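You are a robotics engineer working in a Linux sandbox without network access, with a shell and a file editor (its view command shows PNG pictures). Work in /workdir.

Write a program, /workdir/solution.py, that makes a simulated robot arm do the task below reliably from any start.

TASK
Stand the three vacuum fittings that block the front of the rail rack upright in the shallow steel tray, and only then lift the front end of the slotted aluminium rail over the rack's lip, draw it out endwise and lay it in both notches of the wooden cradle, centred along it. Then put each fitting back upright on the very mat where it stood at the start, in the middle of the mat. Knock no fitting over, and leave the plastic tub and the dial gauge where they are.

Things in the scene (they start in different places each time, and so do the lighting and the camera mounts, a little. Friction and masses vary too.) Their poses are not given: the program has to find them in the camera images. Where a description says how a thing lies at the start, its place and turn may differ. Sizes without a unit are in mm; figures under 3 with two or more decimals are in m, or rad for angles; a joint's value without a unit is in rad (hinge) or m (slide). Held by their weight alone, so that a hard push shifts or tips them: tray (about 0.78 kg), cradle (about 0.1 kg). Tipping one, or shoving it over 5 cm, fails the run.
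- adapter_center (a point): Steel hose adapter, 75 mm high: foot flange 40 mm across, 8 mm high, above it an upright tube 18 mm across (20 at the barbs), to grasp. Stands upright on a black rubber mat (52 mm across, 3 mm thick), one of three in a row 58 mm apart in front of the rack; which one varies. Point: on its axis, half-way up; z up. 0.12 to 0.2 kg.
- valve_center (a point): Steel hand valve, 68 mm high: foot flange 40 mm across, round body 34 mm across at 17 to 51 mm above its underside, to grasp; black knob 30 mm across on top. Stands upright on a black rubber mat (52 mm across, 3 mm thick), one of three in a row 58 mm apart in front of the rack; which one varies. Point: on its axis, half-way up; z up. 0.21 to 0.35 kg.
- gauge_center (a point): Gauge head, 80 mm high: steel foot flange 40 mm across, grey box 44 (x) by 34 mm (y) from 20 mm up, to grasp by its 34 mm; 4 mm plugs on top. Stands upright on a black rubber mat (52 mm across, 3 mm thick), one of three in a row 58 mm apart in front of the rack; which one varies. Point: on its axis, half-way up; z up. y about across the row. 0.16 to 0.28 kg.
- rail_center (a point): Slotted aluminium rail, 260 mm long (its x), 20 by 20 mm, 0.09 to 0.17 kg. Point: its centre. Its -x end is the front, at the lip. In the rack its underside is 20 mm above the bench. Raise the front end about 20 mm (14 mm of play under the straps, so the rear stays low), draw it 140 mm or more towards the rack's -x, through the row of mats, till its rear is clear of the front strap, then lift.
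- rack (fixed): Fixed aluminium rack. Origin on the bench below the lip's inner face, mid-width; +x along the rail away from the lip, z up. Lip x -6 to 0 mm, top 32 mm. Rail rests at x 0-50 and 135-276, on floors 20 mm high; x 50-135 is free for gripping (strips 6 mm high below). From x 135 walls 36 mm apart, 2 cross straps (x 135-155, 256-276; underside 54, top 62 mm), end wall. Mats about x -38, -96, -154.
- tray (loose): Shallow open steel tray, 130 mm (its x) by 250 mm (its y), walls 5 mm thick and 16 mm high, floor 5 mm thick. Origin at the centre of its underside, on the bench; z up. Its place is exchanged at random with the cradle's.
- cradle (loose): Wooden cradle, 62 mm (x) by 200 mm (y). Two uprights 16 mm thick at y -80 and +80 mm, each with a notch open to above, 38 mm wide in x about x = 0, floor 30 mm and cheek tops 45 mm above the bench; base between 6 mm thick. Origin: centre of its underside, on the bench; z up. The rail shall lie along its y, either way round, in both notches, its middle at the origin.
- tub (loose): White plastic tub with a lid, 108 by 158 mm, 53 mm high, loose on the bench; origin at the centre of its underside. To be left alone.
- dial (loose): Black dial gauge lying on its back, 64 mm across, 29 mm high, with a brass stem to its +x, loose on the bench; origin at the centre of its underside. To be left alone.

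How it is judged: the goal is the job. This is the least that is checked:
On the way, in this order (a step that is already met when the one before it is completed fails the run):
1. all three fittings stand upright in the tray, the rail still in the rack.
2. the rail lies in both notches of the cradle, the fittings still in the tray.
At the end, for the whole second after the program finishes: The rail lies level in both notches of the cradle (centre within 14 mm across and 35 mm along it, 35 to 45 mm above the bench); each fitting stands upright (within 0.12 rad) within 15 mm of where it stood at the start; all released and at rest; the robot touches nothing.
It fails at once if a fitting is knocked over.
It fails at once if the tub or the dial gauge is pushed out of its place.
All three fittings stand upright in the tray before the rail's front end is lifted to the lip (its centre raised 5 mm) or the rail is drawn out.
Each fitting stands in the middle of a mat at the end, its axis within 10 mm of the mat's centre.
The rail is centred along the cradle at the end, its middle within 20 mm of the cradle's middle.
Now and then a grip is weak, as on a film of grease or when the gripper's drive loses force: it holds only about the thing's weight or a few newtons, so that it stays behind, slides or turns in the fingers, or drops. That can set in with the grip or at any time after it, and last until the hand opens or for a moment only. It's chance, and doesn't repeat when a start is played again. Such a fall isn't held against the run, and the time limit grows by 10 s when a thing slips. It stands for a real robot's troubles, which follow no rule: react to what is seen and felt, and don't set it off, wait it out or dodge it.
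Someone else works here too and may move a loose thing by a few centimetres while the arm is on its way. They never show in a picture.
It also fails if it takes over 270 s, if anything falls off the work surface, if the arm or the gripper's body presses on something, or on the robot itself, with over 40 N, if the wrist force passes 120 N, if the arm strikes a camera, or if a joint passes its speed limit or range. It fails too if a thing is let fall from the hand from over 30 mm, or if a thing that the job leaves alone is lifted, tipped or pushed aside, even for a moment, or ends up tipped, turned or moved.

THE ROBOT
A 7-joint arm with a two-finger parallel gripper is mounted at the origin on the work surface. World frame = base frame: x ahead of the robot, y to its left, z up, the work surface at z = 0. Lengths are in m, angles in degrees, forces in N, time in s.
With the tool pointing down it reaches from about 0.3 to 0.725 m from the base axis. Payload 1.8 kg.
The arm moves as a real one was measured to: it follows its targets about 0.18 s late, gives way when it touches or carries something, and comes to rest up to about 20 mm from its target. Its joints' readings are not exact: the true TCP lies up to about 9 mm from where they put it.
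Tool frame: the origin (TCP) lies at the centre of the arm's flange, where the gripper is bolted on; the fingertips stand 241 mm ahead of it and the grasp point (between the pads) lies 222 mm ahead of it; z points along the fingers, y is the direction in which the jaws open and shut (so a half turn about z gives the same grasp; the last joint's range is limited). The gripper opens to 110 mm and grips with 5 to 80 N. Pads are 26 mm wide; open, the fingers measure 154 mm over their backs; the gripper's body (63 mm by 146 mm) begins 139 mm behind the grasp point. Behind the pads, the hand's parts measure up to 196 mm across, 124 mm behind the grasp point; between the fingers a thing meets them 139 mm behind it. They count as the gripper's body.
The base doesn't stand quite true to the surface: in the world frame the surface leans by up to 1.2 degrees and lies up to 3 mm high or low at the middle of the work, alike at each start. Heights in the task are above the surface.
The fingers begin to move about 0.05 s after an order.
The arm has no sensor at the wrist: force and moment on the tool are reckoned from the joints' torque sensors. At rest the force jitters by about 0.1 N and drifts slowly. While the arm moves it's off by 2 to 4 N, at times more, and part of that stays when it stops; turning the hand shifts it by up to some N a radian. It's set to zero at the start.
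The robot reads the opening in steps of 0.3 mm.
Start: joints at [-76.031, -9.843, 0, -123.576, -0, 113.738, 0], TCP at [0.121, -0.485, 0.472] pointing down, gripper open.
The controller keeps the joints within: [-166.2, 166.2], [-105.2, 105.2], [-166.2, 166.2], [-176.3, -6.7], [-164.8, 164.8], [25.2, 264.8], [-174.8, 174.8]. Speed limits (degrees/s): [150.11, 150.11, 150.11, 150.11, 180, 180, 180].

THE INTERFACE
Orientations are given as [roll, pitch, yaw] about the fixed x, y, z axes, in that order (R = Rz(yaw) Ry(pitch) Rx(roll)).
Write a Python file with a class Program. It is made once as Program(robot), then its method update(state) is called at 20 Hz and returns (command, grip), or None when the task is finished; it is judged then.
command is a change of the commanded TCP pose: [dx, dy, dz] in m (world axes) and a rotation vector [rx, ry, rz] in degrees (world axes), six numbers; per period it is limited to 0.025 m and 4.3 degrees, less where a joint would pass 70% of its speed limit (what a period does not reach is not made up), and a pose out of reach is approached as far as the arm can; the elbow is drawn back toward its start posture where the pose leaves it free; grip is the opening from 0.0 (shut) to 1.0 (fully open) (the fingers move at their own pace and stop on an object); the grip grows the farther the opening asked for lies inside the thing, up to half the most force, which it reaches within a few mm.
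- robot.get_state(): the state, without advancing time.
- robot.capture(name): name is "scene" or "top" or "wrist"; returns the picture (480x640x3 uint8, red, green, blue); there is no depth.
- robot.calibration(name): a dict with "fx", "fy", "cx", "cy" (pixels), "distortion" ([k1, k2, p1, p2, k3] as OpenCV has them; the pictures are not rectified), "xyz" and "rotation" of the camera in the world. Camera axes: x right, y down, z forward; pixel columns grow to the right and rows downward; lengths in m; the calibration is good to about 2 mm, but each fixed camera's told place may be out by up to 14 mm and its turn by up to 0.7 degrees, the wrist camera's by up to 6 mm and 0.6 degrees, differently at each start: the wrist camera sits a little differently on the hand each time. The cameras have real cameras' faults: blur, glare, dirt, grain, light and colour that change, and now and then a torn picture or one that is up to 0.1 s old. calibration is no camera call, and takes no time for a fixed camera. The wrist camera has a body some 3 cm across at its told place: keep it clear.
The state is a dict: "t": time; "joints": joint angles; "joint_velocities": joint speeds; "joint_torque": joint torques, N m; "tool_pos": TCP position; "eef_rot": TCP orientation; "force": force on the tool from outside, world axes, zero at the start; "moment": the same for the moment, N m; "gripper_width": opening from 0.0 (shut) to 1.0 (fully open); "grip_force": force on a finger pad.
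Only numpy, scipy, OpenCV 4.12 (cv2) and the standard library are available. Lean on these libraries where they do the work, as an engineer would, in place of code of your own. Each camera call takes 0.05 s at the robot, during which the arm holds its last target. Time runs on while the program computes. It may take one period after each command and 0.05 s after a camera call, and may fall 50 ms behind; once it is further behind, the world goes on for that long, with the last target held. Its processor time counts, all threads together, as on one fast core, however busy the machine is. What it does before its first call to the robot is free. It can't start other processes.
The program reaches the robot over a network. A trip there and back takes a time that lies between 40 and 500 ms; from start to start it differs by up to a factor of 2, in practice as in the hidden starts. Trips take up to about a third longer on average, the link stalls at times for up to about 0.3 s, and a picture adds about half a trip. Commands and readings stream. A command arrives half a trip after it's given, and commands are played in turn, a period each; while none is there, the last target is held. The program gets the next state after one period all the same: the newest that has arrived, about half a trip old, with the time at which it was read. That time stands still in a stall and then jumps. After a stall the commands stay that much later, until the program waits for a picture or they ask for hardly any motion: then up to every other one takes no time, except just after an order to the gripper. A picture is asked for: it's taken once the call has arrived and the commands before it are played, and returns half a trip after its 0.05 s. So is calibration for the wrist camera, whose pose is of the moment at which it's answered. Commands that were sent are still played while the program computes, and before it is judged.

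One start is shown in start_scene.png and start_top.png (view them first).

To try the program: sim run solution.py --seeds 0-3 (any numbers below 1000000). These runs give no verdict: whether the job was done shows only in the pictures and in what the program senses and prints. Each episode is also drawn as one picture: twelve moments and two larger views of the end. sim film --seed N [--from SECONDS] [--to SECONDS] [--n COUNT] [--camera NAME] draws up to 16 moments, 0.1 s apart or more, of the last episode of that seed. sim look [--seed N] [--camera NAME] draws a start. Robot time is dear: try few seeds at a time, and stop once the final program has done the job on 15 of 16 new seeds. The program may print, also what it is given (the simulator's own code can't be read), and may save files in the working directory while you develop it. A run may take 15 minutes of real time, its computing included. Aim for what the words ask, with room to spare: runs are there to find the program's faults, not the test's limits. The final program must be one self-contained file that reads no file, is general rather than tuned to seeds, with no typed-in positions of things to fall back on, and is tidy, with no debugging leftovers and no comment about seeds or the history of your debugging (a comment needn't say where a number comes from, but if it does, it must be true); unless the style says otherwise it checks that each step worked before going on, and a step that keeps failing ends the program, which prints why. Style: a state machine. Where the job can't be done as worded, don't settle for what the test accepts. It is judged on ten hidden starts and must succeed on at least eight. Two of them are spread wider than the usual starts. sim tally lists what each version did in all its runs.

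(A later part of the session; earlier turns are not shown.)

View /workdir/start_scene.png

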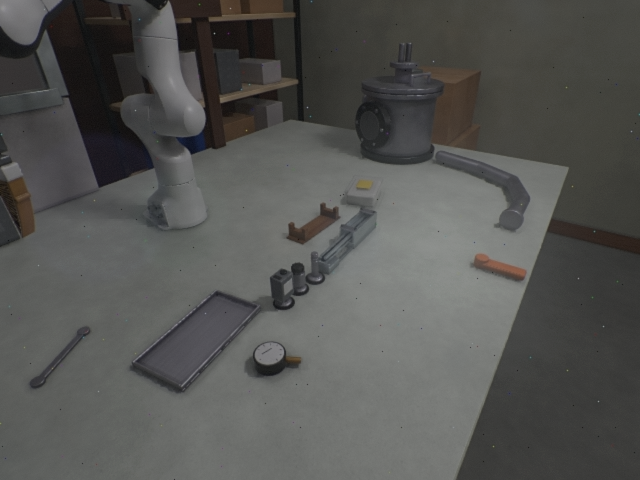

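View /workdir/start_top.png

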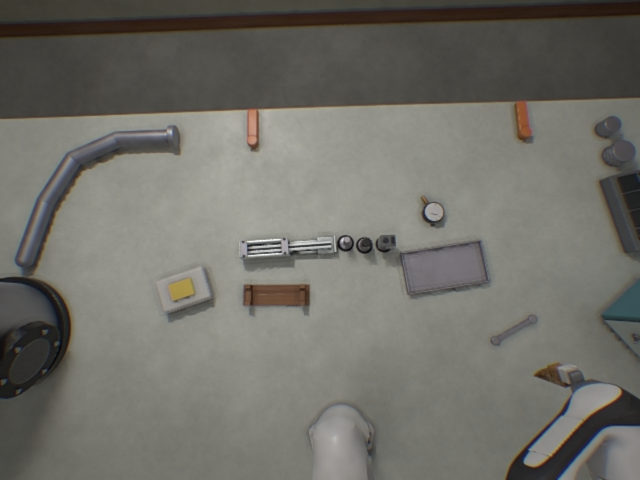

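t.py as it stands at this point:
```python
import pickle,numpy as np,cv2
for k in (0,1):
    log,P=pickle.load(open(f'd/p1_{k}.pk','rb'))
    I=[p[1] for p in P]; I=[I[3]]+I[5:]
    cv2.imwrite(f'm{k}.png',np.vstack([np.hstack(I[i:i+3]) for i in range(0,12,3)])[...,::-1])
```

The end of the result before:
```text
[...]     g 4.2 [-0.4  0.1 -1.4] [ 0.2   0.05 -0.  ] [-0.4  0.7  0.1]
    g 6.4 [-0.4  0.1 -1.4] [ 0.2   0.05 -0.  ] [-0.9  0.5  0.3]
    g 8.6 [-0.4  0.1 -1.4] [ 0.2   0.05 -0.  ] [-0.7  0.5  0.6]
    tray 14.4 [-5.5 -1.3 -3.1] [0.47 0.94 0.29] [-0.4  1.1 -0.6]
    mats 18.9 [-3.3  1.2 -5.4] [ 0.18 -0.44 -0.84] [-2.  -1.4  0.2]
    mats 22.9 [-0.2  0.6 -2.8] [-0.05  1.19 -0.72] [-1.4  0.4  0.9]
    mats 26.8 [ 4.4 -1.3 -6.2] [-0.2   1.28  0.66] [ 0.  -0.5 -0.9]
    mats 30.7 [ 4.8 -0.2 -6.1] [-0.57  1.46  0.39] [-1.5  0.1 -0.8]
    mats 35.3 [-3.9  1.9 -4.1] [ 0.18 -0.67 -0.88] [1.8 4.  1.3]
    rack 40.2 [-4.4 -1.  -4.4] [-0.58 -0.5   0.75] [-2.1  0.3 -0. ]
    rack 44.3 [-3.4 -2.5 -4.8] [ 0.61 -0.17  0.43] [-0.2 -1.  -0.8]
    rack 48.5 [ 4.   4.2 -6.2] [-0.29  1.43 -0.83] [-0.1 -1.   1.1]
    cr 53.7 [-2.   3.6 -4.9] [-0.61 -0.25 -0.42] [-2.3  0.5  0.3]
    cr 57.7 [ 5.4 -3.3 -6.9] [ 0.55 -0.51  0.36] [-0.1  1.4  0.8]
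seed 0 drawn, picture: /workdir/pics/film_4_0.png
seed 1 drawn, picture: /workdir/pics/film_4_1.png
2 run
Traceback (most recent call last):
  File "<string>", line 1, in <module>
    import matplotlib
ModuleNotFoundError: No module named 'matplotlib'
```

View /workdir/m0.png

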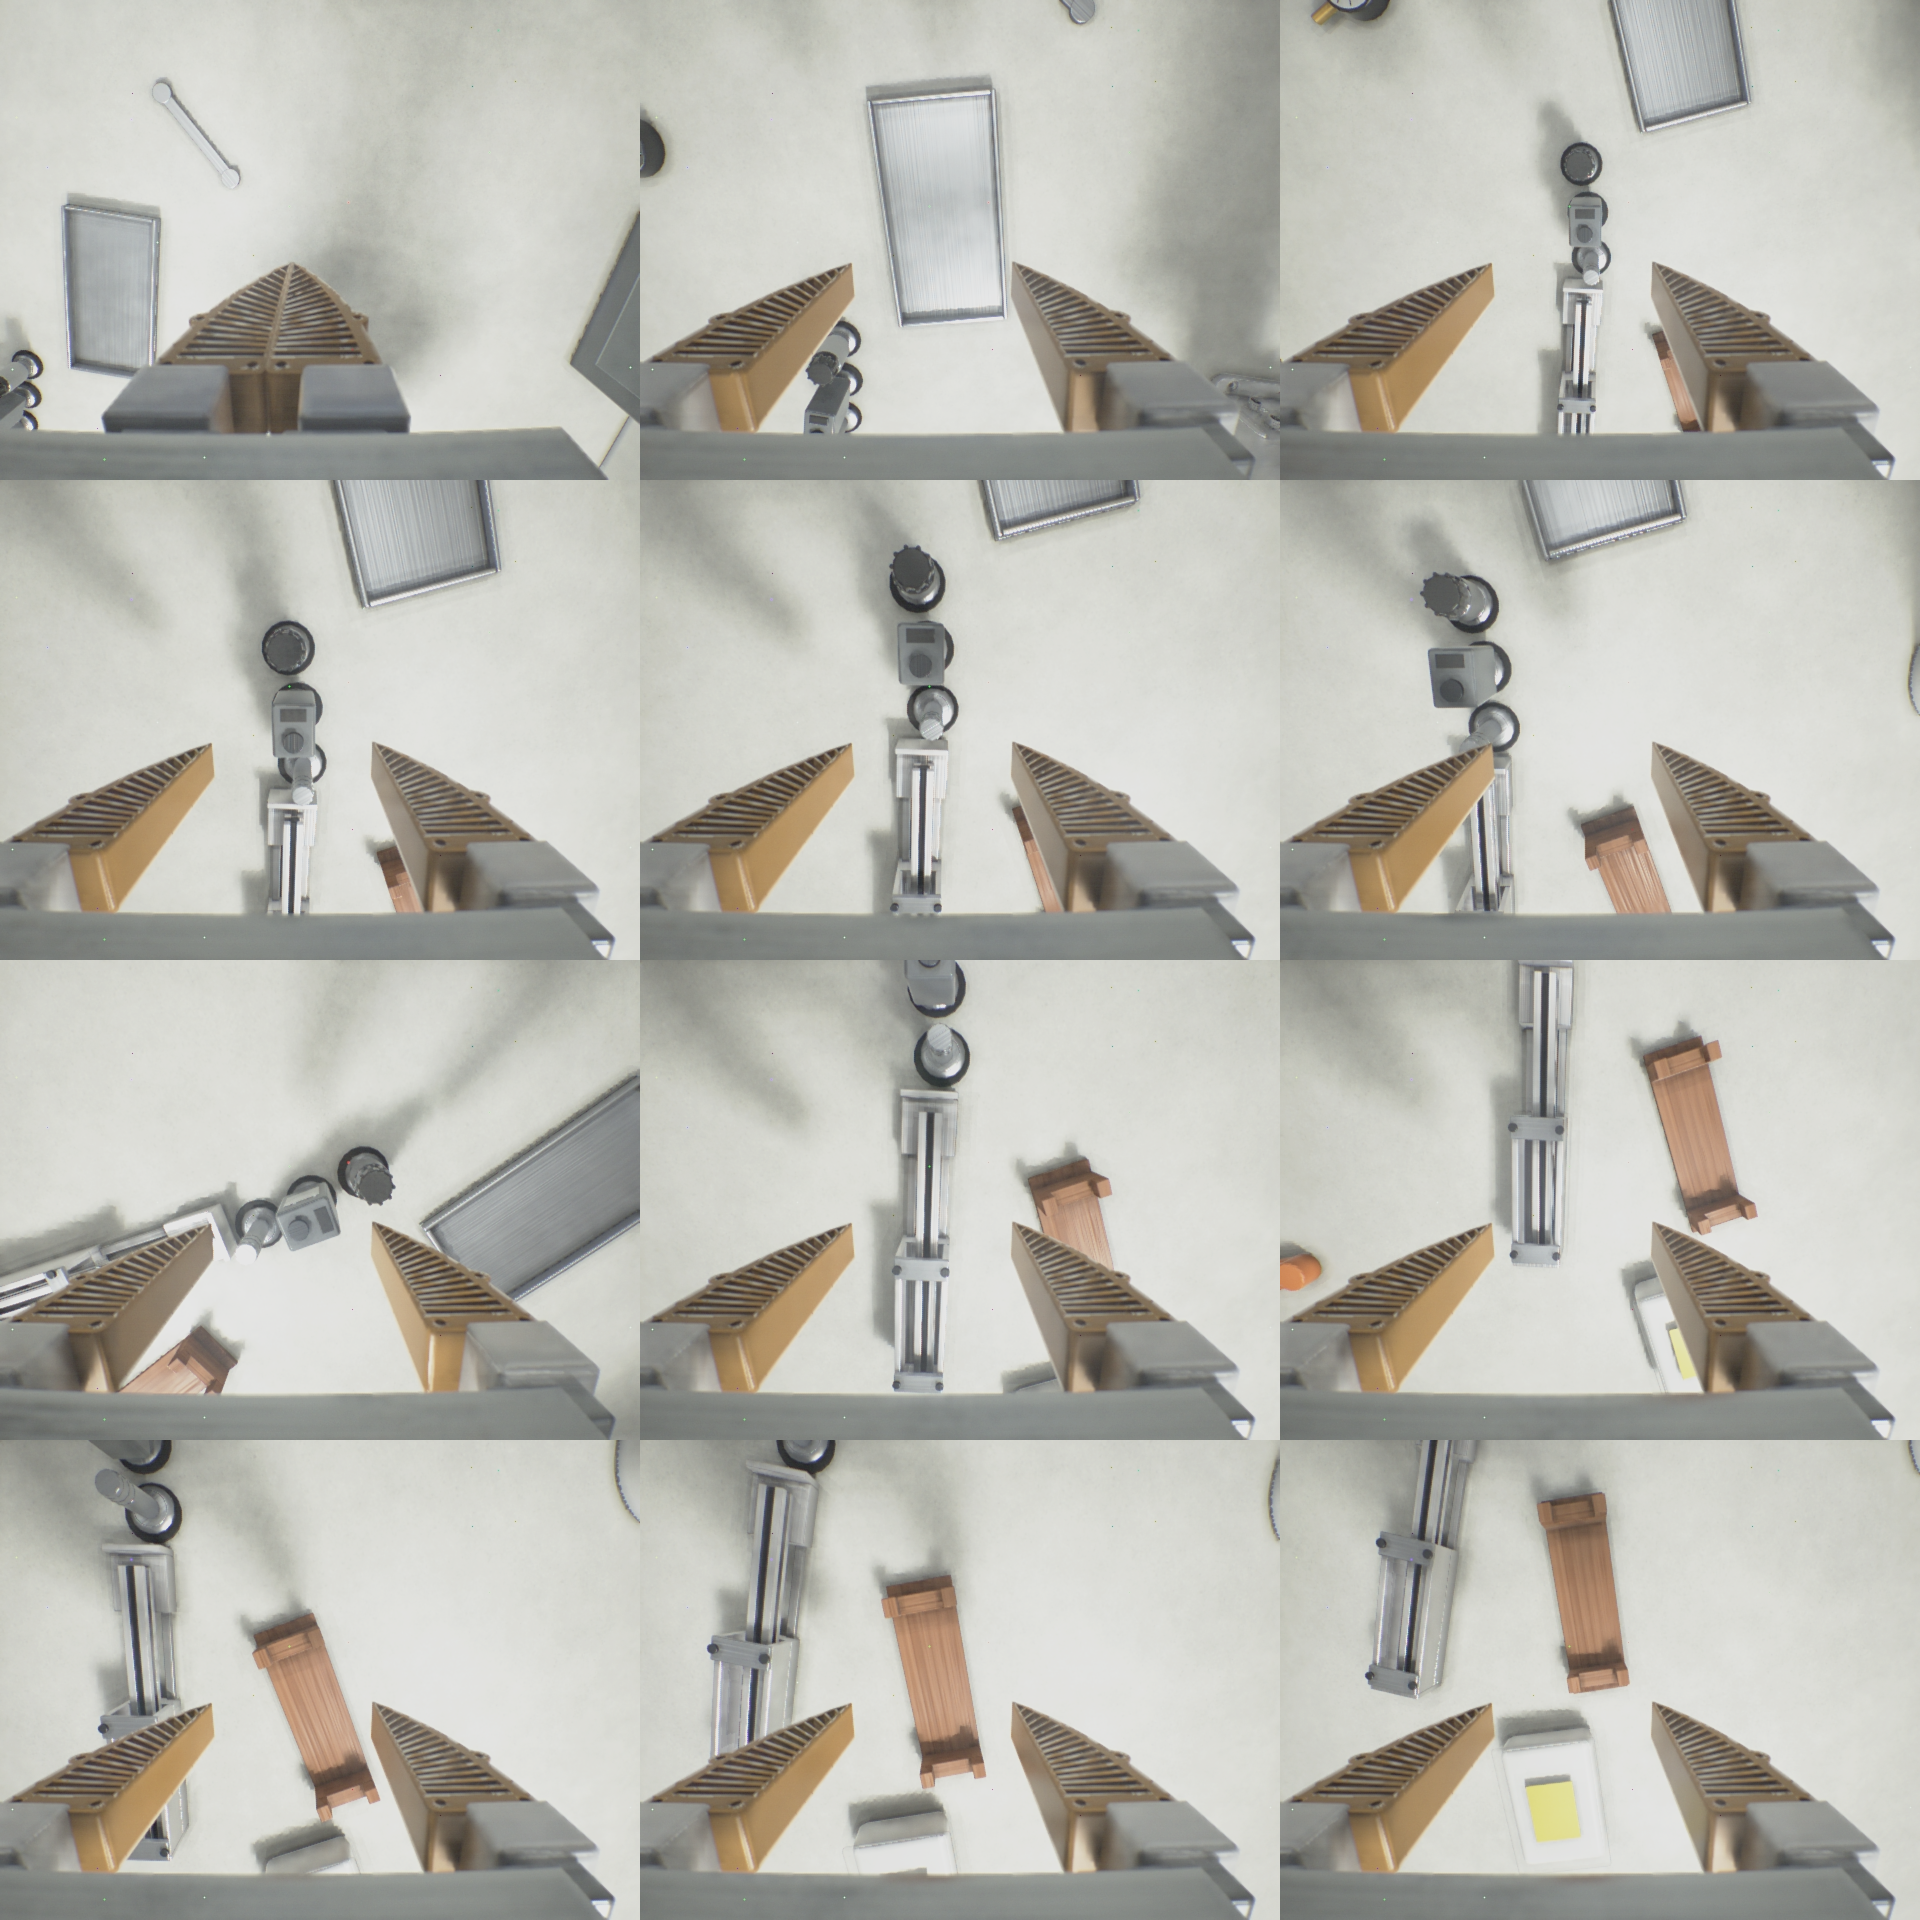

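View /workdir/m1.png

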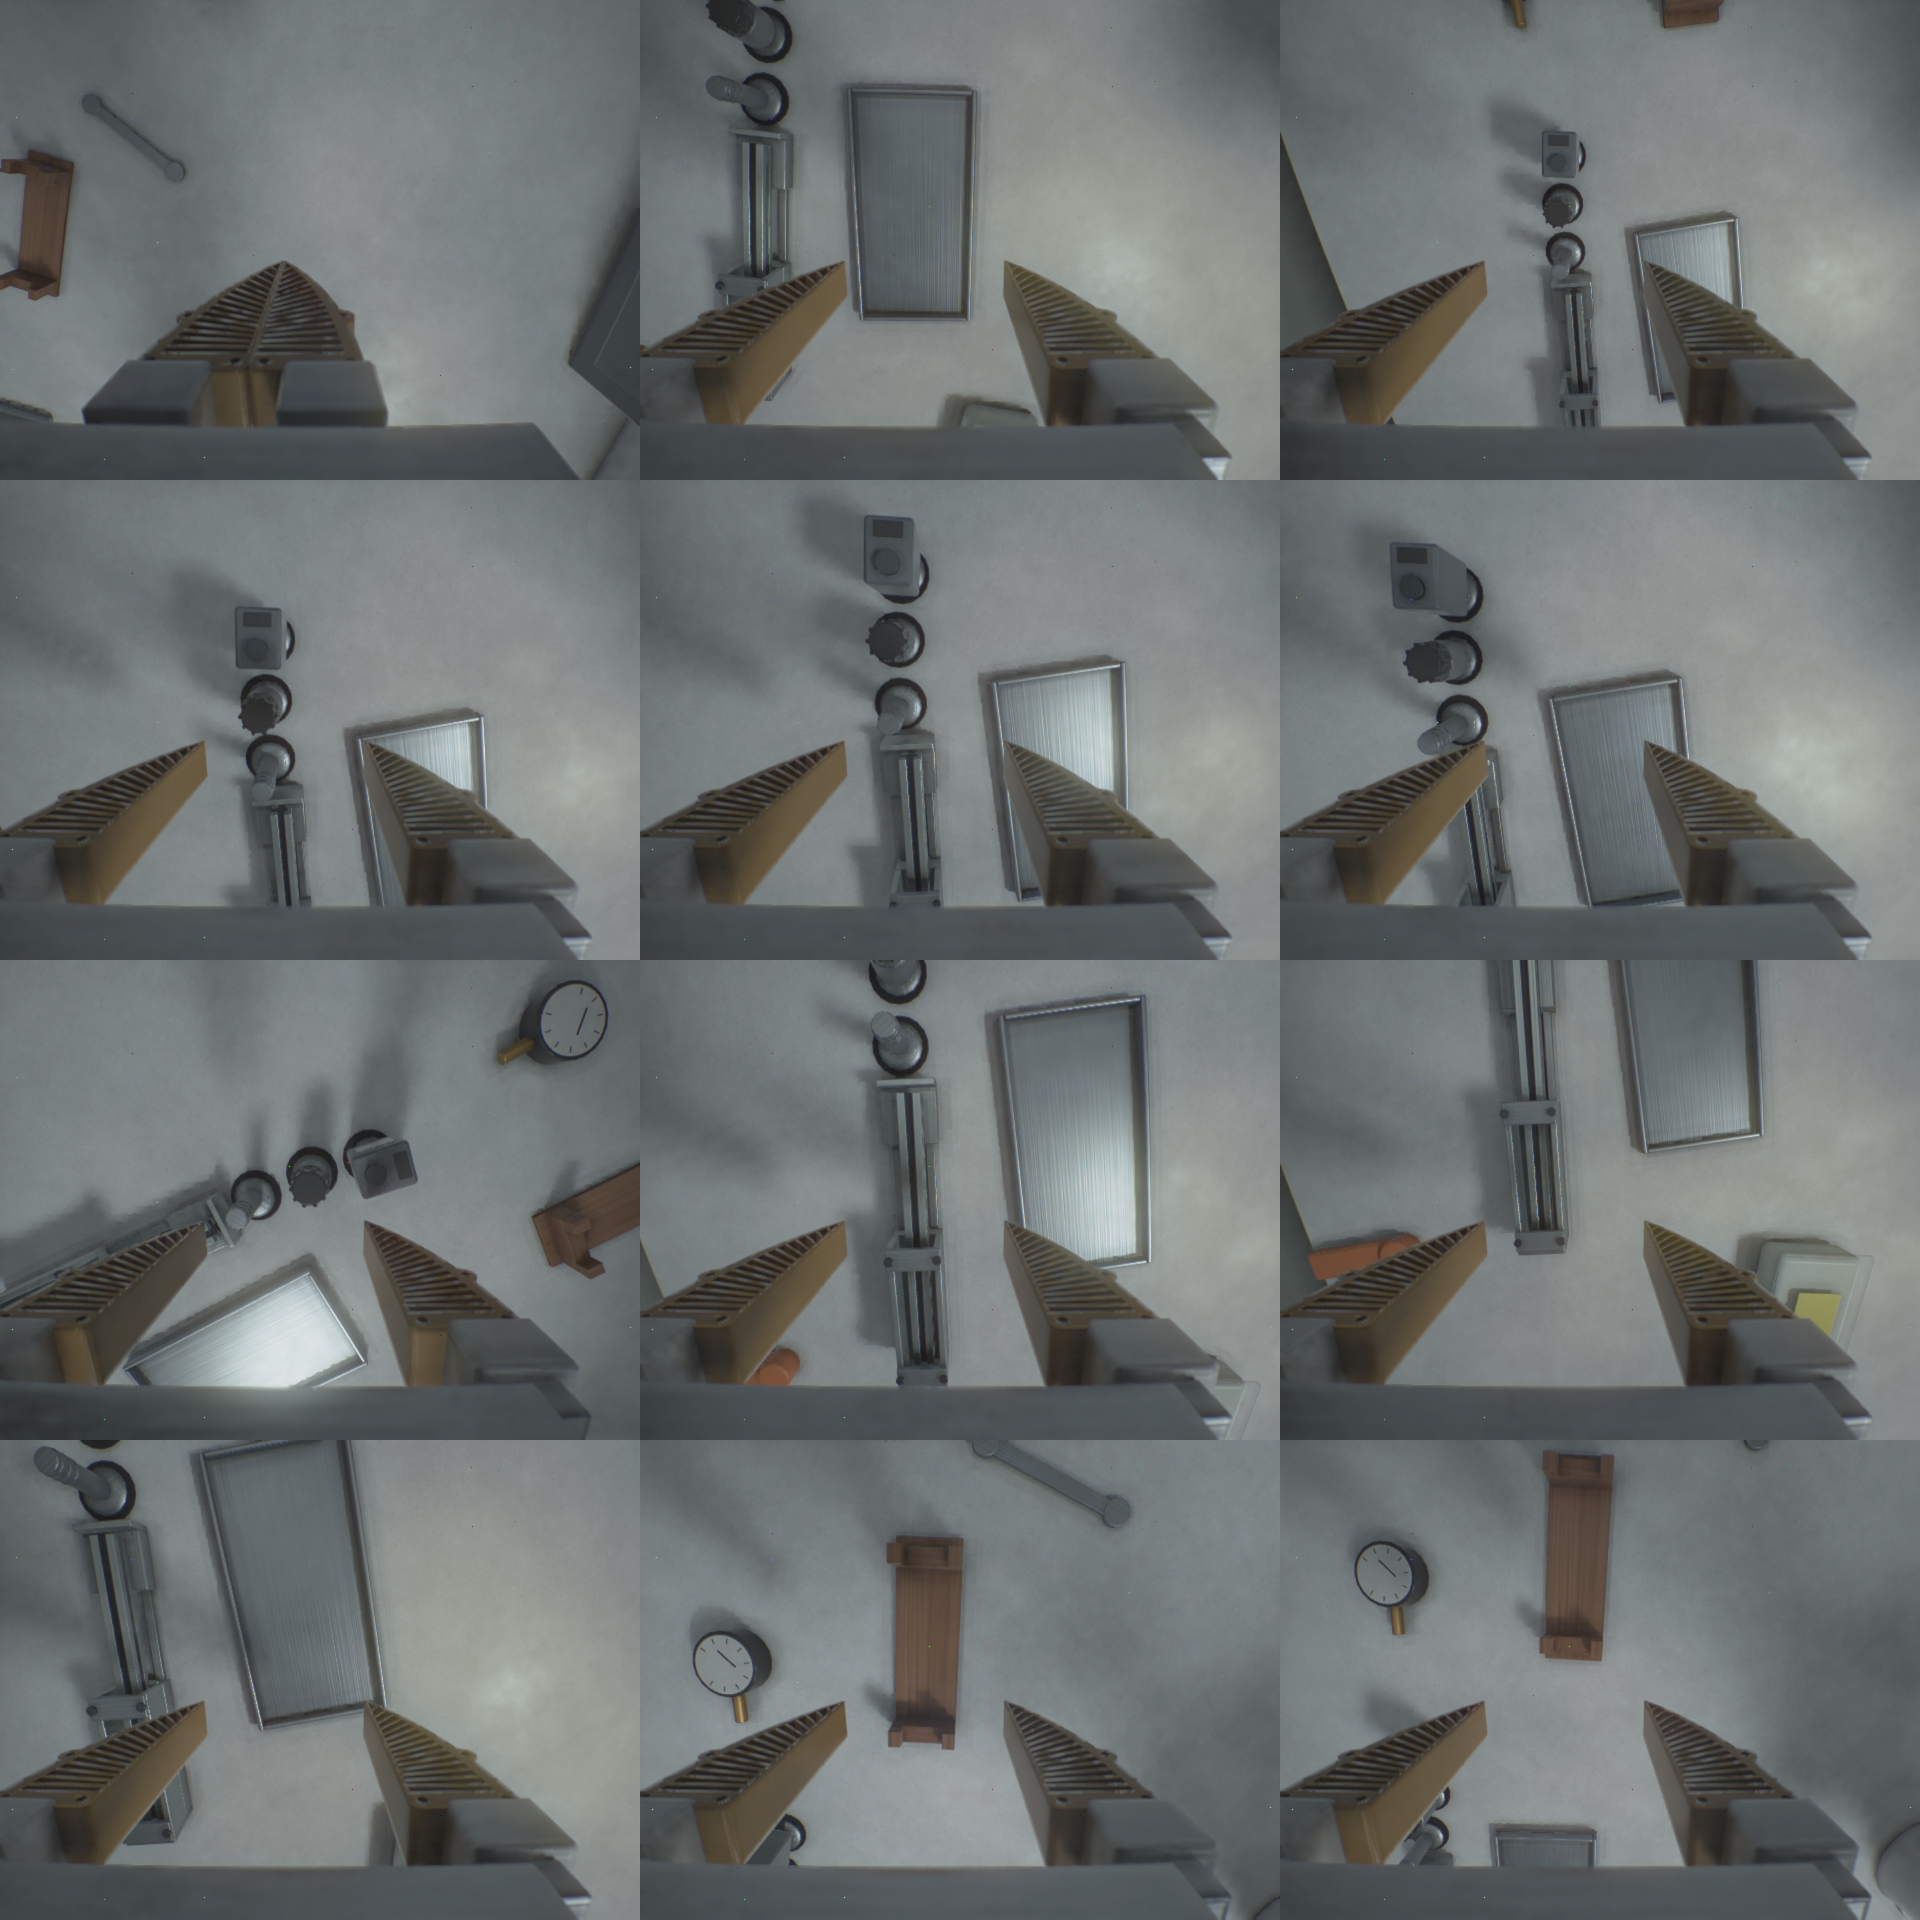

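```bash
cd /workdir; cat > kin.py <<'E'
import numpy as np
from scipy.spatial.transform import Rotation as Ro
DH=[(0,.333,0),(0,0,-90),(0,.316,90),(.0825,0,90),(-.0825,.384,-90),(0,0,90),(.088,.107,90)]
def fk(q):
    T=np.eye(4);Z=[];O=[]
    for (a,d,al),t in zip(DH,np.radians(q)):
        al=np.radians(al);ca,sa,c,s=np.cos(al),np.sin(al),np.cos(t),np.sin(t)
        T=T@np.array([[c,-s,0,a],[s*ca,c*ca,-sa,-d*sa],[s*sa,c*sa,ca,d*ca],[0,0,0,1]]);Z.append(T[:3,2]);O.append(T[:3,3])
    Z=np.array(Z);O=np.array(O)
    return T,np.vstack([np.cross(Z,T[:3,3]-O).T,Z.T])
E
cat > t.py <<'E'
import pickle,numpy as np
from kin import *
np.set_printoptions(precision=2,suppress=True,linewidth=200)
log,P=pickle.load(open('d/p1_0.pk','rb'))
for n,I,st,c in P[4:]:
    T,J=fk(st['joints']);Rt=Ro.from_euler('xyz',st['eef_rot'],degrees=True)
    print(st['joints'],(T[:3,3]-st['tool_pos'])*1e3,(Ro.from_matrix(T[:3,:3]).inv()*Rt).as_rotvec(degrees=True),Rt.inv().apply(c['xyz']-st['tool_pos'])*1e3,(Rt.inv()*Ro.from_euler('xyz',c['rotation'],degrees=True)).as_euler('xyz',degrees=True))
for i in list(range(96,440,4))+list(range(len(log)-362,len(log),12)):
    st,p,q,g=log[i]
    T,J=fk(st['joints']);Rt=Ro.from_euler('xyz',st['eef_rot'],degrees=True)
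    e=np.r_[p-st['tool_pos'],(Ro.from_quat(q)*Rt.inv()).as_rotvec()]
    print(i,round(st['t'],2),p*1e3,(st['tool_pos']+Rt.apply([0,0,.222]))*1e3,np.degrees(np.linalg.pinv(J)@e),st['joint_velocities'].round(0),st['force'].round(1))
E
python3 t.py
```

```text
[ -76.03   -9.77    0.   -123.72   -0.    113.74   -0.  ] [-0. -0.  0.] [ 0. -0.  0.] [76.09 20.64 20.56] [-13.43  -0.02  89.98]
[ -50.84   -9.12   11.89 -133.84    2.69  124.     48.96] [-0. -0.  0.] [ 0. -0. -0.] [75.87 20.55 20.92] [-13.62  -0.17  90.04]
[ -22.42   -5.69   11.89 -123.17    2.07  118.14   88.06] [ 0. -0. -0.] [-0. -0. -0.] [76.01 20.63 20.64] [-13.45  -0.01  89.98]
[ -15.      1.02    4.79 -128.48    0.89  128.28   88.92] [ 0. -0.  0.] [-0. -0. -0.] [76.07 20.63 20.55] [-13.42  -0.02  89.98]
[  -7.9     1.02    4.26 -129.02    0.89  128.52   95.46] [ 0. -0.  0.] [-0. -0.  0.] [76.04 20.63 20.55] [-13.42  -0.02  89.98]
[  -6.12  -12.21    1.92 -144.02    0.89  130.2    95.46] [ 0. -0. -0.] [ 0. -0. -0.] [76.07 20.64 20.59] [-13.46  -0.02  89.98]
[  -5.67    0.31   -4.3  -130.06    0.15  130.62   20.78] [ 0. -0.  0.] [ 0. -0.  0.] [76.1  20.67 20.56] [-13.43  -0.03  89.99]
[   5.36    4.95    3.97 -124.32    0.15  129.77  108.8 ] [ 0. -0. -0.] [-0. -0.  0.] [76.07 20.63 20.51] [-13.38  -0.04  89.98]
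[  16.62    7.32    4.47 -114.9     0.15  122.67  120.6 ] [ 0. -0.  0.] [-0. -0.  0.] [76.07 20.63 20.51] [-13.37  -0.06  89.99]
[  17.4   -10.17    1.07 -141.94    0.15  130.11  119.2 ] [ 0. -0. -0.] [-0. -0. -0.] [76.2  20.59 20.56] [-13.43  -0.02  89.99]
[  21.93  -10.17    1.87 -141.94    0.15  130.34  114.48] [ 0. -0.  0.] [-0. -0. -0.] [75.65 20.76 20.55] [-13.43  -0.02  89.92]
[  28.29   -8.08    4.01 -133.69    0.15  126.11  121.55] [ 0. -0.  0.] [-0. -0. -0.] [76.02 20.71 20.59] [-13.49   0.01  90.  ]
96 7.29 [ 121. -485.  472.] [ 120.43 -484.13  248.64] [ 0.02 -0.08  0.02  0.07  0.    0.06  0.04] [ 0.  0. -0.  0. -0. -0.  0.] [ 0.1  0.1 -0.5]
100 8.08 [ 122.59 -483.89  471.56] [ 120.43 -484.13  248.64] [ 0.1  -0.18  0.14 -0.1   0.03  0.13  0.31] [ 0.  0. -0.  0.  0. -0. -0.] [ 0.5  0.  -0.5]
104 8.28 [ 131.95 -477.35  468.96] [ 120.42 -484.13  248.64] [ 0.57 -0.79  0.85 -1.15  0.16  0.57  1.93] [ 0.  0. -0. -0.  0.  0.  0.] [ 0.3 -0.  -0.5]
108 8.46 [ 152.56 -462.94  463.23] [ 120.49 -484.    248.51] [ 1.61 -2.14  2.41 -3.43  0.47  1.52  5.5 ] [ 0. -0.  0. -1.  0.  0.  0.] [ 0.3 -0.  -0.2]
112 8.7 [ 184.16 -440.86  454.44] [ 127.6  -478.91  244.92] [ 2.86 -3.99  4.24 -6.27  1.05  2.94  9.82] [ 4. -0.  5. -3. -0.  0. 12.] [-2.   0.3  0.3]
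116 8.88 [ 223.74 -413.2   443.44] [ 144.36 -468.16  238.61] [ 4.12 -5.55  5.96 -8.74  1.98  4.47 13.74] [ 7. -2.  9. -8.  0.  3. 21.] [-1.4  0.6 -1.7]
120 9.07 [ 266.64 -383.22  431.51] [ 173.78 -449.54  230.09] [ 4.97 -5.4   7.17 -8.98  3.01  5.05 16.22] [ 11.  -6.  13. -13.   3.   6.  30.] [-0.8 -0.9 -0.6]
124 9.3 [ 307.53 -354.64  420.15] [ 217.02 -419.82  219.07] [ 5.01 -3.3   7.43 -6.65  3.31  4.9  16.32] [ 14.  -4.  16. -12.   5.   9.  38.] [-0.5 -0.  -0.9]
128 9.45 [ 341.49 -330.91  410.71] [ 249.38 -396.64  210.49] [ 5.14 -1.5   7.83 -4.83  3.32  4.88 16.98] [16. -1. 17. -9.  4. 10. 41.] [ 0.4 -0.4 -0.2]
132 9.68 [ 365.   -314.48  404.17] [ 296.94 -359.87  198.36] [ 3.59  1.14  5.79 -1.27  2.27  3.71 12.73] [16.  0. 14. -6.  2.  8. 38.] [ 1.2 -0.3 -1.9]
136 9.9 [ 377.01 -306.09  400.83] [ 331.5  -331.81  190.69] [2.06 2.28 3.53 0.49 1.4  2.71 8.16] [13.  5.  8.  0. -0.  6. 29.] [0.8 0.2 0.6]
140 10.08 [ 379.97 -304.02  400.01] [ 352.63 -315.28  183.44] [1.01 1.82 1.75 0.93 0.88 1.7  4.43] [11.  6.  3. -0. -0.  6. 20.] [ 1.4  1.7 -0.4]
144 10.29 [ 380. -304.  400.] [ 366.29 -303.44  176.6 ] [0.23 0.95 0.44 1.02 0.53 0.84 1.55] [ 6.  3.  0.  0. -0.  3.  9.] [ 1.8  0.  -1. ]
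148 10.49 [ 380. -304.  400.] [ 371.38 -298.98  174.53] [-0.06  0.58 -0.03  0.93  0.4   0.61  0.51] [ 3.  1. -2.  1.  0.  0.  3.] [ 1.2  1.2 -1.4]
152 10.7 [ 380. -304.  400.] [ 372.28 -298.74  175.05] [-0.07  0.58 -0.02  0.86  0.24  0.61  0.45] [ 5.  0. -5.  0. -0. -0.  0.] [ 1.5  0.2 -0.2]
156 10.88 [ 380. -304.  400.] [ 372.32 -298.87  175.36] [-0.05  0.61  0.05  0.86  0.07  0.62  0.56] [ 5.  0. -5. -0. -0.  0.  0.] [0.6 0.5 0.8]
160 11.07 [ 380. -304.  400.] [ 372.79 -298.31  175.39] [-0.07  0.61  0.07  0.86 -0.11  0.63  0.61] [ 5.  0. -5. -0.  0.  0.  0.] [ 0.6  0.1 -1.1]
164 11.28 [ 380. -304.  400.] [ 373.29 -297.66  175.36] [-0.09  0.61  0.09  0.86 -0.28  0.64  0.65] [ 4.  0. -4.  0.  0. -0.  0.] [-0.3 -0.7 -1.9]
168 11.49 [ 380. -304.  400.] [ 373.67 -297.19  175.37] [-0.11  0.6   0.11  0.85 -0.44  0.64  0.71] [ 4.  0. -4. -0. -0.  0.  0.] [-0.3 -0.3 -2. ]
172 12.32 [ 380.02 -303.97  400.01] [ 374.57 -296.02  175.32] [-0.14  0.59  0.15  0.85 -0.8   0.66  0.84] [ 0.  0. -0.  0. -0. -0.  0.] [ 1.6 -0.1 -1.7]
176 12.53 [ 382.02 -300.82  400.75] [ 374.56 -296.04  175.32] [ 0.04  0.46  0.4   0.83 -0.72  0.55  1.37] [ 0.  0. -0.  0. -0.  0.  0.] [ 1.8 -0.1 -1.6]
180 12.74 [ 389.97 -288.31  403.7 ] [ 374.6  -295.98  175.35] [ 0.77 -0.06  1.37  0.77 -0.41  0.15  3.45] [ 3. -0. -2.  0. -0.  0.  1.] [ 1.9 -0.  -1.4]
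184 12.95 [ 405.11 -264.49  409.32] [ 377.06 -293.1   175.55] [ 1.98 -0.96  2.99  0.7   0.08 -0.63  6.88] [ 5.  0. -0.  0. -0.  0.  7.] [ 1.4 -2.2 -0.5]
188 13.15 [ 426.21 -231.28  417.15] [ 386.   -283.19  176.63] [ 3.24 -1.89  4.7   0.85  0.59 -1.76 10.57] [11.  0.  0.  1. -0. -0. 15.] [ 1.8 -0.4 -1.2]
192 13.35 [ 450.43 -193.15  426.14] [ 401.95 -265.5   179.35] [ 4.25 -2.26  6.09  1.56  0.92 -3.13 13.62] [12.  0.  6.  3. -0.  0. 24.] [ 1.  -0.9 -0.1]
196 13.54 [ 474.19 -155.75  434.96] [ 424.48 -237.8   184.46] [ 4.55 -1.58  6.58  3.04  1.05 -4.42 14.88] [15.  0. 11.  6. -0. -4. 33.] [ 2.3 -0.2 -1.9]
200 13.75 [ 494.02 -124.55  442.32] [ 449.85 -197.89  194.01] [ 3.85  0.21  5.76  4.62  0.8  -4.46 13.42] [16. -0. 11.  9.  0. -7. 35.] [ 3.1 -0.3 -1.3]
204 13.93 [ 507.39 -103.5   447.29] [ 468.97 -163.9   204.4 ] [ 2.98  1.91  4.75  5.58  0.31 -4.07 11.37] [15. -0.  9. 10. -0. -8. 33.] [ 1.1 -1.6 -1.2]
208 14.14 [513.63 -93.69 449.6 ] [ 488.71 -127.55  215.85] [ 1.55  2.76  2.74  5.01 -0.32 -3.04  7.03] [13.  5.  5. 11.  0. -6. 25.] [ 2.3  0.7 -1. ]
212 14.35 [514.7 -92.  450. ] [ 503.29 -103.55  221.2 ] [ 0.52  1.94  1.09  3.32 -0.67 -2.2   3.33] [10.  6.  0.  9. -0. -4. 15.] [ 3.5  0.2 -1.1]
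216 14.55 [514.7 -92.  450. ] [511.26 -91.78 222.58] [ 0.01  0.98  0.27  2.05 -0.78 -1.77  1.4 ] [ 4.  4. -0.  4. -0. -1.  6.] [ 1.1 -1.4 -1. ]
220 14.75 [514.7 -92.  450. ] [513.74 -88.35 222.5 ] [-0.13  0.58  0.06  1.6  -0.85 -1.63  0.87] [ 5.  1. -5.  1. -0. -0.  1.] [ 2.2 -0.8 -1.9]
224 14.93 [514.7 -92.  450. ] [513.64 -89.17 222.46] [-0.07  0.54  0.12  1.56 -0.89 -1.59  0.92] [ 5.  0. -6. -0. -1. -0. -0.] [ 3.  -1.1 -1.5]
228 15.15 [514.7 -92.  450. ] [513.51 -89.49 222.6 ] [-0.05  0.55  0.14  1.56 -0.89 -1.57  0.94] [ 5.  0. -5.  0. -0. -0.  1.] [ 1.8 -1.2 -1. ]
232 15.34 [514.7 -92.  450. ] [513.54 -89.22 222.64] [-0.06  0.55  0.13  1.56 -0.89 -1.57  0.92] [ 5.  0. -4.  0. -0. -0.  0.] [ 2.2 -1.5 -0.9]
236 15.55 [514.7 -92.  450. ] [513.54 -89.15 222.61] [-0.06  0.55  0.13  1.56 -0.89 -1.57  0.91] [ 5.  0. -4. -0. -0. -0.  0.] [ 2.  -2.  -1.2]
240 15.74 [514.7 -92.  450. ] [513.52 -89.16 222.57] [-0.06  0.54  0.13  1.56 -0.89 -1.57  0.92] [ 4.  0. -4.  0. -0.  0.  0.] [ 2.6 -1.6 -1. ]
244 16.57 [514.7  -92.   449.73] [513.5  -89.01 222.5 ] [-0.06  0.54  0.12  1.53 -0.89 -1.53  0.91] [ 0. -0. -0. -0.  0. -0. -0.] [ 2.1 -1.2 -0.9]
248 16.76 [514.7 -92.  444.3] [513.5  -89.04 222.5 ] [-0.05  0.8   0.15  1.   -0.93 -0.74  0.94] [-0.  0.  0. -0.  0.  0.  0.] [ 1.9 -0.9 -1. ]
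252 16.98 [514.7  -92.   429.55] [513.46 -89.08 222.38] [-0.03  1.5   0.2  -0.44 -1.02  1.4   1.  ] [ 3.  0. -3.  0. -0. -0.  0.] [ 1.9 -1.5 -1. ]
256 17.17 [514.7  -92.   407.91] [512.98 -88.94 220.08] [-0.01  2.3   0.25 -2.53 -1.11  4.54  1.05] [ 3.  3. -3.  0. -1.  0.  1.] [ 1.9 -1.1 -0.4]
260 17.38 [514.7  -92.   385.41] [510.86 -88.48 210.08] [ 0.03  2.59  0.25 -4.31 -1.15  7.54  1.05] [ 3.  6. -3. -4. -1.  7.  1.] [ 2.4 -2.1  0. ]
264 17.57 [514.7  -92.   368.52] [510.97 -88.64 190.61] [ 0.05  2.57  0.21 -4.04 -1.19  7.51  1.09] [ 3.  8. -2. -9. -1. 16.  1.] [ 2.4 -0.3 -2.5]
268 17.78 [514.7  -92.   360.85] [510.51 -88.5  164.28] [ 0.06  1.67  0.12 -2.29 -1.15  5.05  1.09] [ 3.  8. -2. -8. -1. 15.  1.] [ 2.3 -0.1  0.8]
272 17.98 [514.7 -92.  360. ] [510.07 -88.31 146.95] [ 0.06  0.55  0.06 -1.07 -1.05  2.84  1.04] [ 2.  6. -2. -4. -1.  9.  0.] [ 2.  -2.   0.2]
276 18.17 [514.7 -92.  360. ] [509.97 -88.23 137.88] [ 0.06 -0.18  0.03 -0.5  -0.99  1.59  1.01] [ 2.  2. -2. -2. -0.  4. -0.] [ 3.3 -0.5 -2. ]
280 18.38 [514.7 -92.  360. ] [510.16 -88.22 136.11] [ 0.06 -0.34  0.02 -0.4  -0.97  1.32  1.  ] [ 2. -0. -2.  0. -0.  0.  0.] [ 2.4 -1.9 -1.1]
284 18.58 [514.7 -92.  360. ] [510.3  -88.23 136.13] [ 0.06 -0.34  0.02 -0.4  -0.97  1.3   0.99] [ 2. -0. -2.  0. -0.  0. -0.] [ 2.5 -2.4 -0.4]
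288 18.76 [514.7 -92.  360. ] [510.3  -88.25 136.13] [ 0.06 -0.34  0.02 -0.4  -0.96  1.3   0.99] [ 2.  0. -2. -0. -0.  0.  0.] [ 2.1 -2.1 -0.7]
292 18.97 [514.7 -92.  360. ] [510.3  -88.28 136.12] [ 0.06 -0.34  0.02 -0.4  -0.96  1.3   0.98] [ 1. -0. -2. -0.  0. -0.  0.] [ 2.3 -2.3 -0.6]
296 19.18 [514.7 -92.  360. ] [510.29 -88.3  136.12] [ 0.06 -0.34  0.02 -0.4  -0.95  1.3   0.98] [ 2.  0. -2.  0. -0. -0. -0.] [ 2.5 -2.2 -0.7]
300 19.38 [514.7 -92.  360. ] [510.29 -88.32 136.12] [ 0.06 -0.34  0.02 -0.4  -0.95  1.3   0.98] [ 2.  0. -1. -0. -0. -0.  0.] [ 2.3 -2.3 -1. ]
304 20.25 [514.7  -91.31 360.  ] [510.28 -88.35 136.11] [ 0.1  -0.36  0.06 -0.43 -0.93  1.3   1.04] [ 0. -0. -0. -0. -0. -0. -0.] [ 2.7 -1.9 -0.5]
308 20.41 [514.7  -85.19 360.  ] [510.28 -88.36 136.11] [ 0.43 -0.53  0.38 -0.65 -0.91  1.36  1.68] [ 0.  0. -0.  0. -0.  0.  0.] [ 2.6 -1.9 -0.5]
312 20.64 [514.7  -72.18 360.  ] [510.39 -87.71 136.1 ] [ 1.1  -0.9   1.03 -1.11 -0.85  1.47  2.97] [ 1. -0. -0. -0. -0. -0.  1.] [ 3.6 -2.2 -1.4]
316 20.83 [514.7 -55.8 360. ] [511.05 -83.57 136.07] [ 1.77 -1.31  1.68 -1.63 -0.79  1.6   4.22] [ 4.  0.  0. -0.  0. -0.  4.] [ 2.6 -2.3  0.4]
320 21.02 [514.7  -41.49 360.  ] [511.82 -73.41 135.37] [ 1.99 -1.57  1.89 -1.86 -0.75  1.65  4.61] [ 7.  0. -0. -1.  0.  0.  7.] [ 2.4 -0.7 -0.3]
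324 21.21 [514.7  -33.54 360.  ] [512.52 -59.53 134.17] [ 1.66 -1.6   1.58 -1.72 -0.75  1.57  3.96] [ 8. -0.  1. -1. -0.  1.  9.] [ 2.4 -0.3  1.1]
328 21.44 [514.7 -32.  360. ] [513.22 -41.76 132.98] [ 0.76 -1.51  0.7  -1.42 -0.79  1.42  2.24] [ 6. -0.  2. -1. -0.  0.  7.] [ 1.9  1.2 -2.3]
332 21.64 [514.7 -32.  360. ] [513.47 -32.65 132.52] [ 0.25 -1.49  0.21 -1.31 -0.81  1.36  1.27] [ 3. -0. -0. -0. -0.  0.  3.] [ 2.7 -0.1 -2.6]
336 21.83 [514.7 -32.  360. ] [513.51 -30.54 132.42] [ 0.13 -1.49  0.1  -1.3  -0.82  1.35  1.03] [ 0.  0.  0. -0.  0.  0.  0.] [ 3.2  0.4 -0.9]
340 22.03 [514.7 -32.  360. ] [513.52 -30.51 132.43] [ 0.13 -1.49  0.09 -1.3  -0.82  1.35  1.02] [ 0.  0. -0. -0. -0. -0. -0.] [ 3.1  0.2 -0.6]
344 22.15 [514.7 -32.  360. ] [513.54 -30.34 132.43] [ 0.12 -1.49  0.09 -1.3  -0.82  1.35  1.01] [ 0. -0.  0.  0.  0. -0.  0.] [ 3.   0.1 -0.9]
348 22.45 [514.7 -32.  360. ] [513.61 -29.31 132.43] [ 0.06 -1.49  0.03 -1.29 -0.82  1.34  0.94] [ 1. -0. -1.  0. -0.  0.  0.] [ 3.2  0.5 -0.6]
352 22.64 [514.7 -32.  360. ] [513.62 -29.14 132.43] [ 0.05 -1.49  0.02 -1.29 -0.82  1.34  0.93] [ 1.  0. -1. -0.  0.  0. -0.] [ 3.1  0.  -1.1]
356 22.85 [514.7 -32.  360. ] [513.61 -29.3  132.43] [ 0.06 -1.49  0.03 -1.29 -0.82  1.34  0.93] [ 1. -0. -1. -0.  0.  0. -0.] [ 3.4  0.4 -1. ]
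360 23.77 [514.44 -32.   360.  ] [513.61 -29.3  132.42] [ 0.06 -1.53  0.02 -1.35 -0.83  1.35  0.93] [-0.  0. -0.  0. -0.  0.  0.] [ 3.3  0.  -1. ]
364 23.95 [509.14 -32.   360.  ] [513.61 -29.31 132.42] [ 0.03 -2.37  0.01 -2.4  -0.76  1.56  0.84] [-0.  0.  0. -0.  0.  0.  0.] [ 3.4  0.1 -1.2]
368 24.06 [494.99 -32.   360.  ] [513.61 -29.33 132.42] [-0.03 -4.61 -0.05 -5.21 -0.58  2.13  0.6 ] [ 1.  0. -0. -0.  0. -0. -0.] [ 3.4 -0.1 -1.4]
372 24.36 [474.7 -32.  360. ] [511.16 -29.47 131.59] [-0.1  -7.57 -0.11 -8.76 -0.35  2.8   0.28] [ 1. -2. -1. -4. -0.  1.  0.] [ 4.1 -1.6 -0.1]
376 24.56 [454.41 -32.   360.  ] [508.22 -29.52 131.7 ] [ -0.18 -10.34  -0.18 -12.16  -0.11   3.44  -0.04] [ 0. -3. -0. -3. -0.  1. -0.] [ 2.2  0.5 -0.2]
380 24.77 [440.26 -32.   360.  ] [498.46 -29.95 130.89] [ -0.19 -11.26  -0.2  -12.96  -0.     3.44  -0.25] [  0. -11.  -1. -14.   0.   2.  -0.] [ 3.1  0.6 -0.9]
384 24.97 [434.96 -32.   360.  ] [480.56 -30.48 130.49] [ -0.12  -9.55  -0.17 -10.45  -0.01   2.81  -0.3 ] [  0. -17.  -1. -19.   0.   2.   0.] [ 3.6 -1.7 -0.9]
388 25.14 [434.7 -32.  360. ] [461.82 -30.79 131.2 ] [-0.06 -6.69 -0.11 -6.88 -0.07  2.16 -0.28] [  1. -17.  -1. -19.   0.   1.  -0.] [ 2.6 -0.7 -0.8]
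392 25.38 [434.7 -32.  360. ] [441.71 -30.9  132.47] [-0.01 -3.29 -0.05 -3.05 -0.13  1.65 -0.25] [  0. -12.  -1. -12.   0.   1.  -0.] [ 3.8 -2.  -0.5]
396 25.57 [434.7 -32.  360. ] [433.84 -30.8  133.2 ] [-0.01 -1.79 -0.02 -1.49 -0.16  1.44 -0.23] [ 1. -4. -1. -4. -0.  1. -0.] [ 2.  -1.8 -0.5]
400 25.75 [434.7 -32.  360. ] [432.44 -30.69 133.35] [-0.01 -1.46 -0.01 -1.14 -0.18  1.33 -0.21] [ 0.  0. -0. -0.  0.  0.  0.] [ 2.6 -1.3  0.7]
404 25.98 [434.7 -32.  360. ] [432.55 -30.66 133.31] [-0.01 -1.46 -0.   -1.13 -0.21  1.29 -0.19] [ 0.  0. -0.  0.  0. -0.  0.] [ 2.5 -1.4  1. ]
408 26.17 [434.7 -32.  360. ] [432.57 -30.61 133.32] [-0.02 -1.46  0.   -1.13 -0.23  1.29 -0.18] [ 0. -0. -0.  0. -0. -0.  0.] [ 2.6 -1.4  1.1]
412 26.37 [434.7 -32.  360. ] [432.58 -30.54 133.33] [-0.02 -1.46  0.01 -1.13 -0.25  1.29 -0.16] [ 1.  0. -0. -0. -0.  0.  0.] [ 2.5 -1.7  0.6]
416 26.57 [434.7 -32.  360. ] [432.59 -30.45 133.33] [-0.03 -1.46  0.02 -1.13 -0.29  1.29 -0.13] [ 0.  0. -0.  0.  0.  0. -0.] [ 2.2 -1.9  0.7]
420 27.42 [435.3  -32.45 360.  ] [432.6  -30.33 133.34] [-0.01 -1.35 -0.05 -1.01 -0.36  1.29 -0.65] [-0. -0. -0.  0.  0.  0. -0.] [ 2.3 -2.2  0.2]
424 27.64 [438.77 -35.05 360.  ] [432.6  -30.32 133.35] [ 0.14 -0.72 -0.51 -0.36 -0.58  1.25 -3.83] [ 0. -0. -0.  0.  0. -0. -0.] [ 2.2 -2.2  0. ]
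428 27.82 [446.28 -40.68 360.  ] [432.77 -30.19 133.38] [  0.46   0.64  -1.49   1.06  -1.07   1.14 -10.67] [ 1. -0. -1.  0.  0.  0. -1.] [ 1.8 -2.3 -0.1]
432 28.04 [457.51 -49.1  360.  ] [433.68 -31.39 133.64] [  0.81   2.69  -2.67   3.19  -1.56   0.85 -18.63] [  2.   0.  -3.  -0.  -1.   2. -21.] [ 2.5 -0.5  0.3]
436 28.2 [471.13 -59.33 360.  ] [435.15 -34.9  134.3 ] [  1.26   5.17  -3.82   5.73  -1.94   0.5  -26.71] [  2.   0.  -5.   2.  -1.   1. -36.] [ 1.  -0.3 -2.3]
804 50.17 [413.6 263.5 400. ] [413.51 259.77 172.62] [ 0.07  0.37  0.04  1.38  0.52 -1.51  0.43] [ 1. -0. -1.  0.  0. -0.  0.] [ 1.9 -1.2 -0.6]
816 51.52 [415.6 263.5 400. ] [414.6  260.05 172.86] [ 0.05  0.52  0.04  1.52  0.38 -1.53  0.38] [ 1.  1. -1.  1. -0. -0. -0.] [ 2.3  0.5 -0.7]
828 52.12 [417.6 263.5 400. ] [416.2  260.46 172.88] [ 0.04  0.54  0.04  1.55  0.28 -1.53  0.33] [ 0.  1. -1.  1. -0. -0. -0.] [ 0.9 -1.4 -2.5]
840 52.73 [419.6 263.5 400. ] [417.91 260.79 172.88] [ 0.03  0.55  0.03  1.56  0.2  -1.53  0.27] [ 0.  1. -1.  1. -0. -0. -0.] [ 1.7 -1.4 -3.1]
852 53.32 [421.6 263.5 400. ] [419.59 261.08 172.87] [ 0.02  0.57  0.02  1.58  0.14 -1.53  0.2 ] [ 0.  1. -1.  1. -0. -0.  0.] [ 2.9 -0.4 -0.8]
864 53.92 [419.6 263.5 400. ] [419.74 261.69 172.55] [ 0.05  0.12  0.07  1.1   0.13 -1.43  0.33] [ 0. -0. -0. -0.  0. -0. -0.] [ 1.2 -1.1 -0.5]
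876 54.53 [417.6 263.5 400. ] [418.87 262.32 172.44] [ 0.05 -0.17  0.09  0.79  0.13 -1.32  0.45] [ 0. -0.  0.  0.  0. -0. -0.] [ 1.4  0.2 -0.1]
888 55.12 [415.6 263.5 400. ] [418.03 262.92 172.34] [ 0.06 -0.45  0.1   0.47  0.12 -1.22  0.58] [ 1.  0. -0. -0. -0. -0.  0.] [ 0.9 -0.1 -0.7]
900 55.73 [413.6 263.5 400. ] [417.13 263.6  172.23] [ 0.06 -0.73  0.11  0.15  0.12 -1.11  0.61] [ 1. -0. -0. -0. -0. -0.  1.] [ 1.4 -1.  -0.3]
912 56.33 [411.6 263.5 400. ] [416.18 264.34 172.12] [ 0.06 -1.01  0.11 -0.16  0.12 -1.01  0.61] [ 1.  0.  0. -0.  0. -0.  1.] [ 0.8 -0.9 -1.5]
924 56.93 [409.6 263.5 400. ] [415.21 265.04 171.91] [ 0.06 -1.3   0.11 -0.46  0.12 -0.92  0.61] [ 1. -0. -0. -0. -0. -0.  0.] [ 1.1 -1.1 -0.6]
936 57.5 [409.6 265.5 400. ] [414.42 265.99 171.77] [ 0.08 -1.11  0.14 -0.24  0.11 -0.94  0.66] [ 1.  0. -0. -0. -0.  0.  1.] [ 1.7 -0.1 -0.1]
948 58.12 [409.6 267.5 400. ] [413.41 267.57 171.78] [ 0.07 -0.93  0.13 -0.04  0.1  -0.97  0.65] [ 1. -0.  0.  0. -0.  0.  1.] [ 0.8 -0.4  0.2]
960 58.72 [409.6 269.5 400. ] [412.52 268.93 171.78] [ 0.08 -0.75  0.13  0.17  0.1  -0.99  0.66] [ 1. -0.  0.  0. -0. -0.  1.] [ 0.2 -0.  -0.4]
972 59.32 [409.6 271.5 400. ] [411.52 270.46 171.78] [ 0.07 -0.56  0.13  0.38  0.09 -1.01  0.65] [ 1. -0. -0.  0. -0. -0.  1.] [ 1.1  1.2 -1.9]
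984 59.93 [409.6 269.5 400. ] [411.75 270.11 171.78] [ 0.01 -0.75  0.05  0.17  0.06 -0.99  0.41] [ 0.  0. -1. -0. -0. -0.  0.] [ 2.6 -0.1 -1.2]
996 60.53 [409.6 267.5 400. ] [412.49 268.99 171.78] [ 0.01 -0.93  0.02 -0.04  0.04 -0.97  0.23] [-0.  0. -1. -0. -0.  0. -0.] [ 3.3 -1.3 -2.3]
1008 61.13 [409.6 265.5 400. ] [413.2  267.89 171.78] [-0.   -1.11 -0.   -0.24  0.01 -0.94  0.06] [ 0. -0. -1.  0.  0. -0.  0.] [ 2.7 -2.1 -1.5]
1020 61.71 [409.6 263.5 400. ] [413.88 266.83 171.79] [-0.02 -1.29 -0.03 -0.44 -0.02 -0.92 -0.12] [ 0. -0. -0. -0. -0.  0. -0.] [ 1.6 -0.8 -2.4]
1032 62.32 [409.6 261.5 400. ] [414.15 265.64 171.4 ] [-0.03 -1.47 -0.06 -0.6  -0.05 -0.9  -0.29] [ 0. -0. -1. -0. -0.  0.  0.] [ 0.6 -0.4 -1.5]
1044 62.92 [409.6 259.5 400. ] [414.24 264.27 170.79] [-0.05 -1.66 -0.1  -0.72 -0.08 -0.88 -0.47] [ 0. -0. -0. -0. -0. -0. -0.] [-0.1  0.4 -0.6]
1056 63.52 [409.6 259.5 402. ] [414.06 263.74 171.39] [-0.03 -1.69 -0.07 -0.54 -0.08 -1.09 -0.47] [-0. -1.  0. -0. -0. -1. -0.] [ 0.2 -0.8 -0. ]
1068 64.12 [409.6 259.5 404. ] [413.55 263.41 173.25] [-0.03 -1.57 -0.07 -0.37 -0.08 -1.16 -0.47] [ 0. -1.  0. -0. -0. -1.  0.] [ 0.7 -1.3 -0. ]
1080 64.71 [409.6 259.5 406. ] [413.08 263.11 174.67] [-0.03 -1.51 -0.08 -0.21 -0.08 -1.27 -0.47] [-0. -1.  0.  0.  0. -1. -0.] [ 0.8 -1.1 -0.3]
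1092 65.33 [409.6 259.5 408. ] [412.53 262.76 176.45] [-0.03 -1.39 -0.08 -0.04 -0.08 -1.35 -0.47] [ 0. -1.  0.  0.  0. -1. -0.] [ 1.3  0.1 -0.7]
1104 65.93 [409.6 259.5 406. ] [412.44 262.7  177.31] [-0.03 -1.14 -0.08 -0.19 -0.08 -0.97 -0.47] [ 0. -0.  0. -0. -0.  0. -0.] [ 1.1 -0.  -0.4]
1116 66.51 [409.6 259.5 404. ] [412.29 262.6  177.15] [-0.03 -1.   -0.08 -0.33 -0.08 -0.67 -0.47] [-0. -0.  0. -0.  0. -0.  0.] [ 1.8 -0.2 -0.8]
1128 67.12 [409.6 259.5 402. ] [411.35 262.   176.1 ] [-0.03 -0.86 -0.08 -0.36 -0.08 -0.37 -0.47] [-0.  0. -0. -1.  0.  0.  0.] [ 2.3  0.3 -0.7]
1140 67.72 [409.6 259.5 400. ] [410.11 261.21 174.73] [-0.03 -0.72 -0.08 -0.35 -0.08 -0.07 -0.47] [ 0. -0. -0. -1.  0. -0.  0.] [ 2.9 -0.6 -0.7]
1152 68.32 [409.6 259.5 398. ] [409.   260.51 173.52] [-0.03 -0.58 -0.07 -0.35 -0.08  0.23 -0.47] [-0. -0. -0. -1. -0.  0. -0.] [ 2.7 -1.3 -0.5]
1164 68.92 [409.6 259.5 396. ] [407.82 259.75 172.22] [-0.03 -0.43 -0.07 -0.35 -0.09  0.53 -0.47] [ 0.  0.  0. -1.  0. -0. -0.] [ 1.1 -0.4 -0.4]
```

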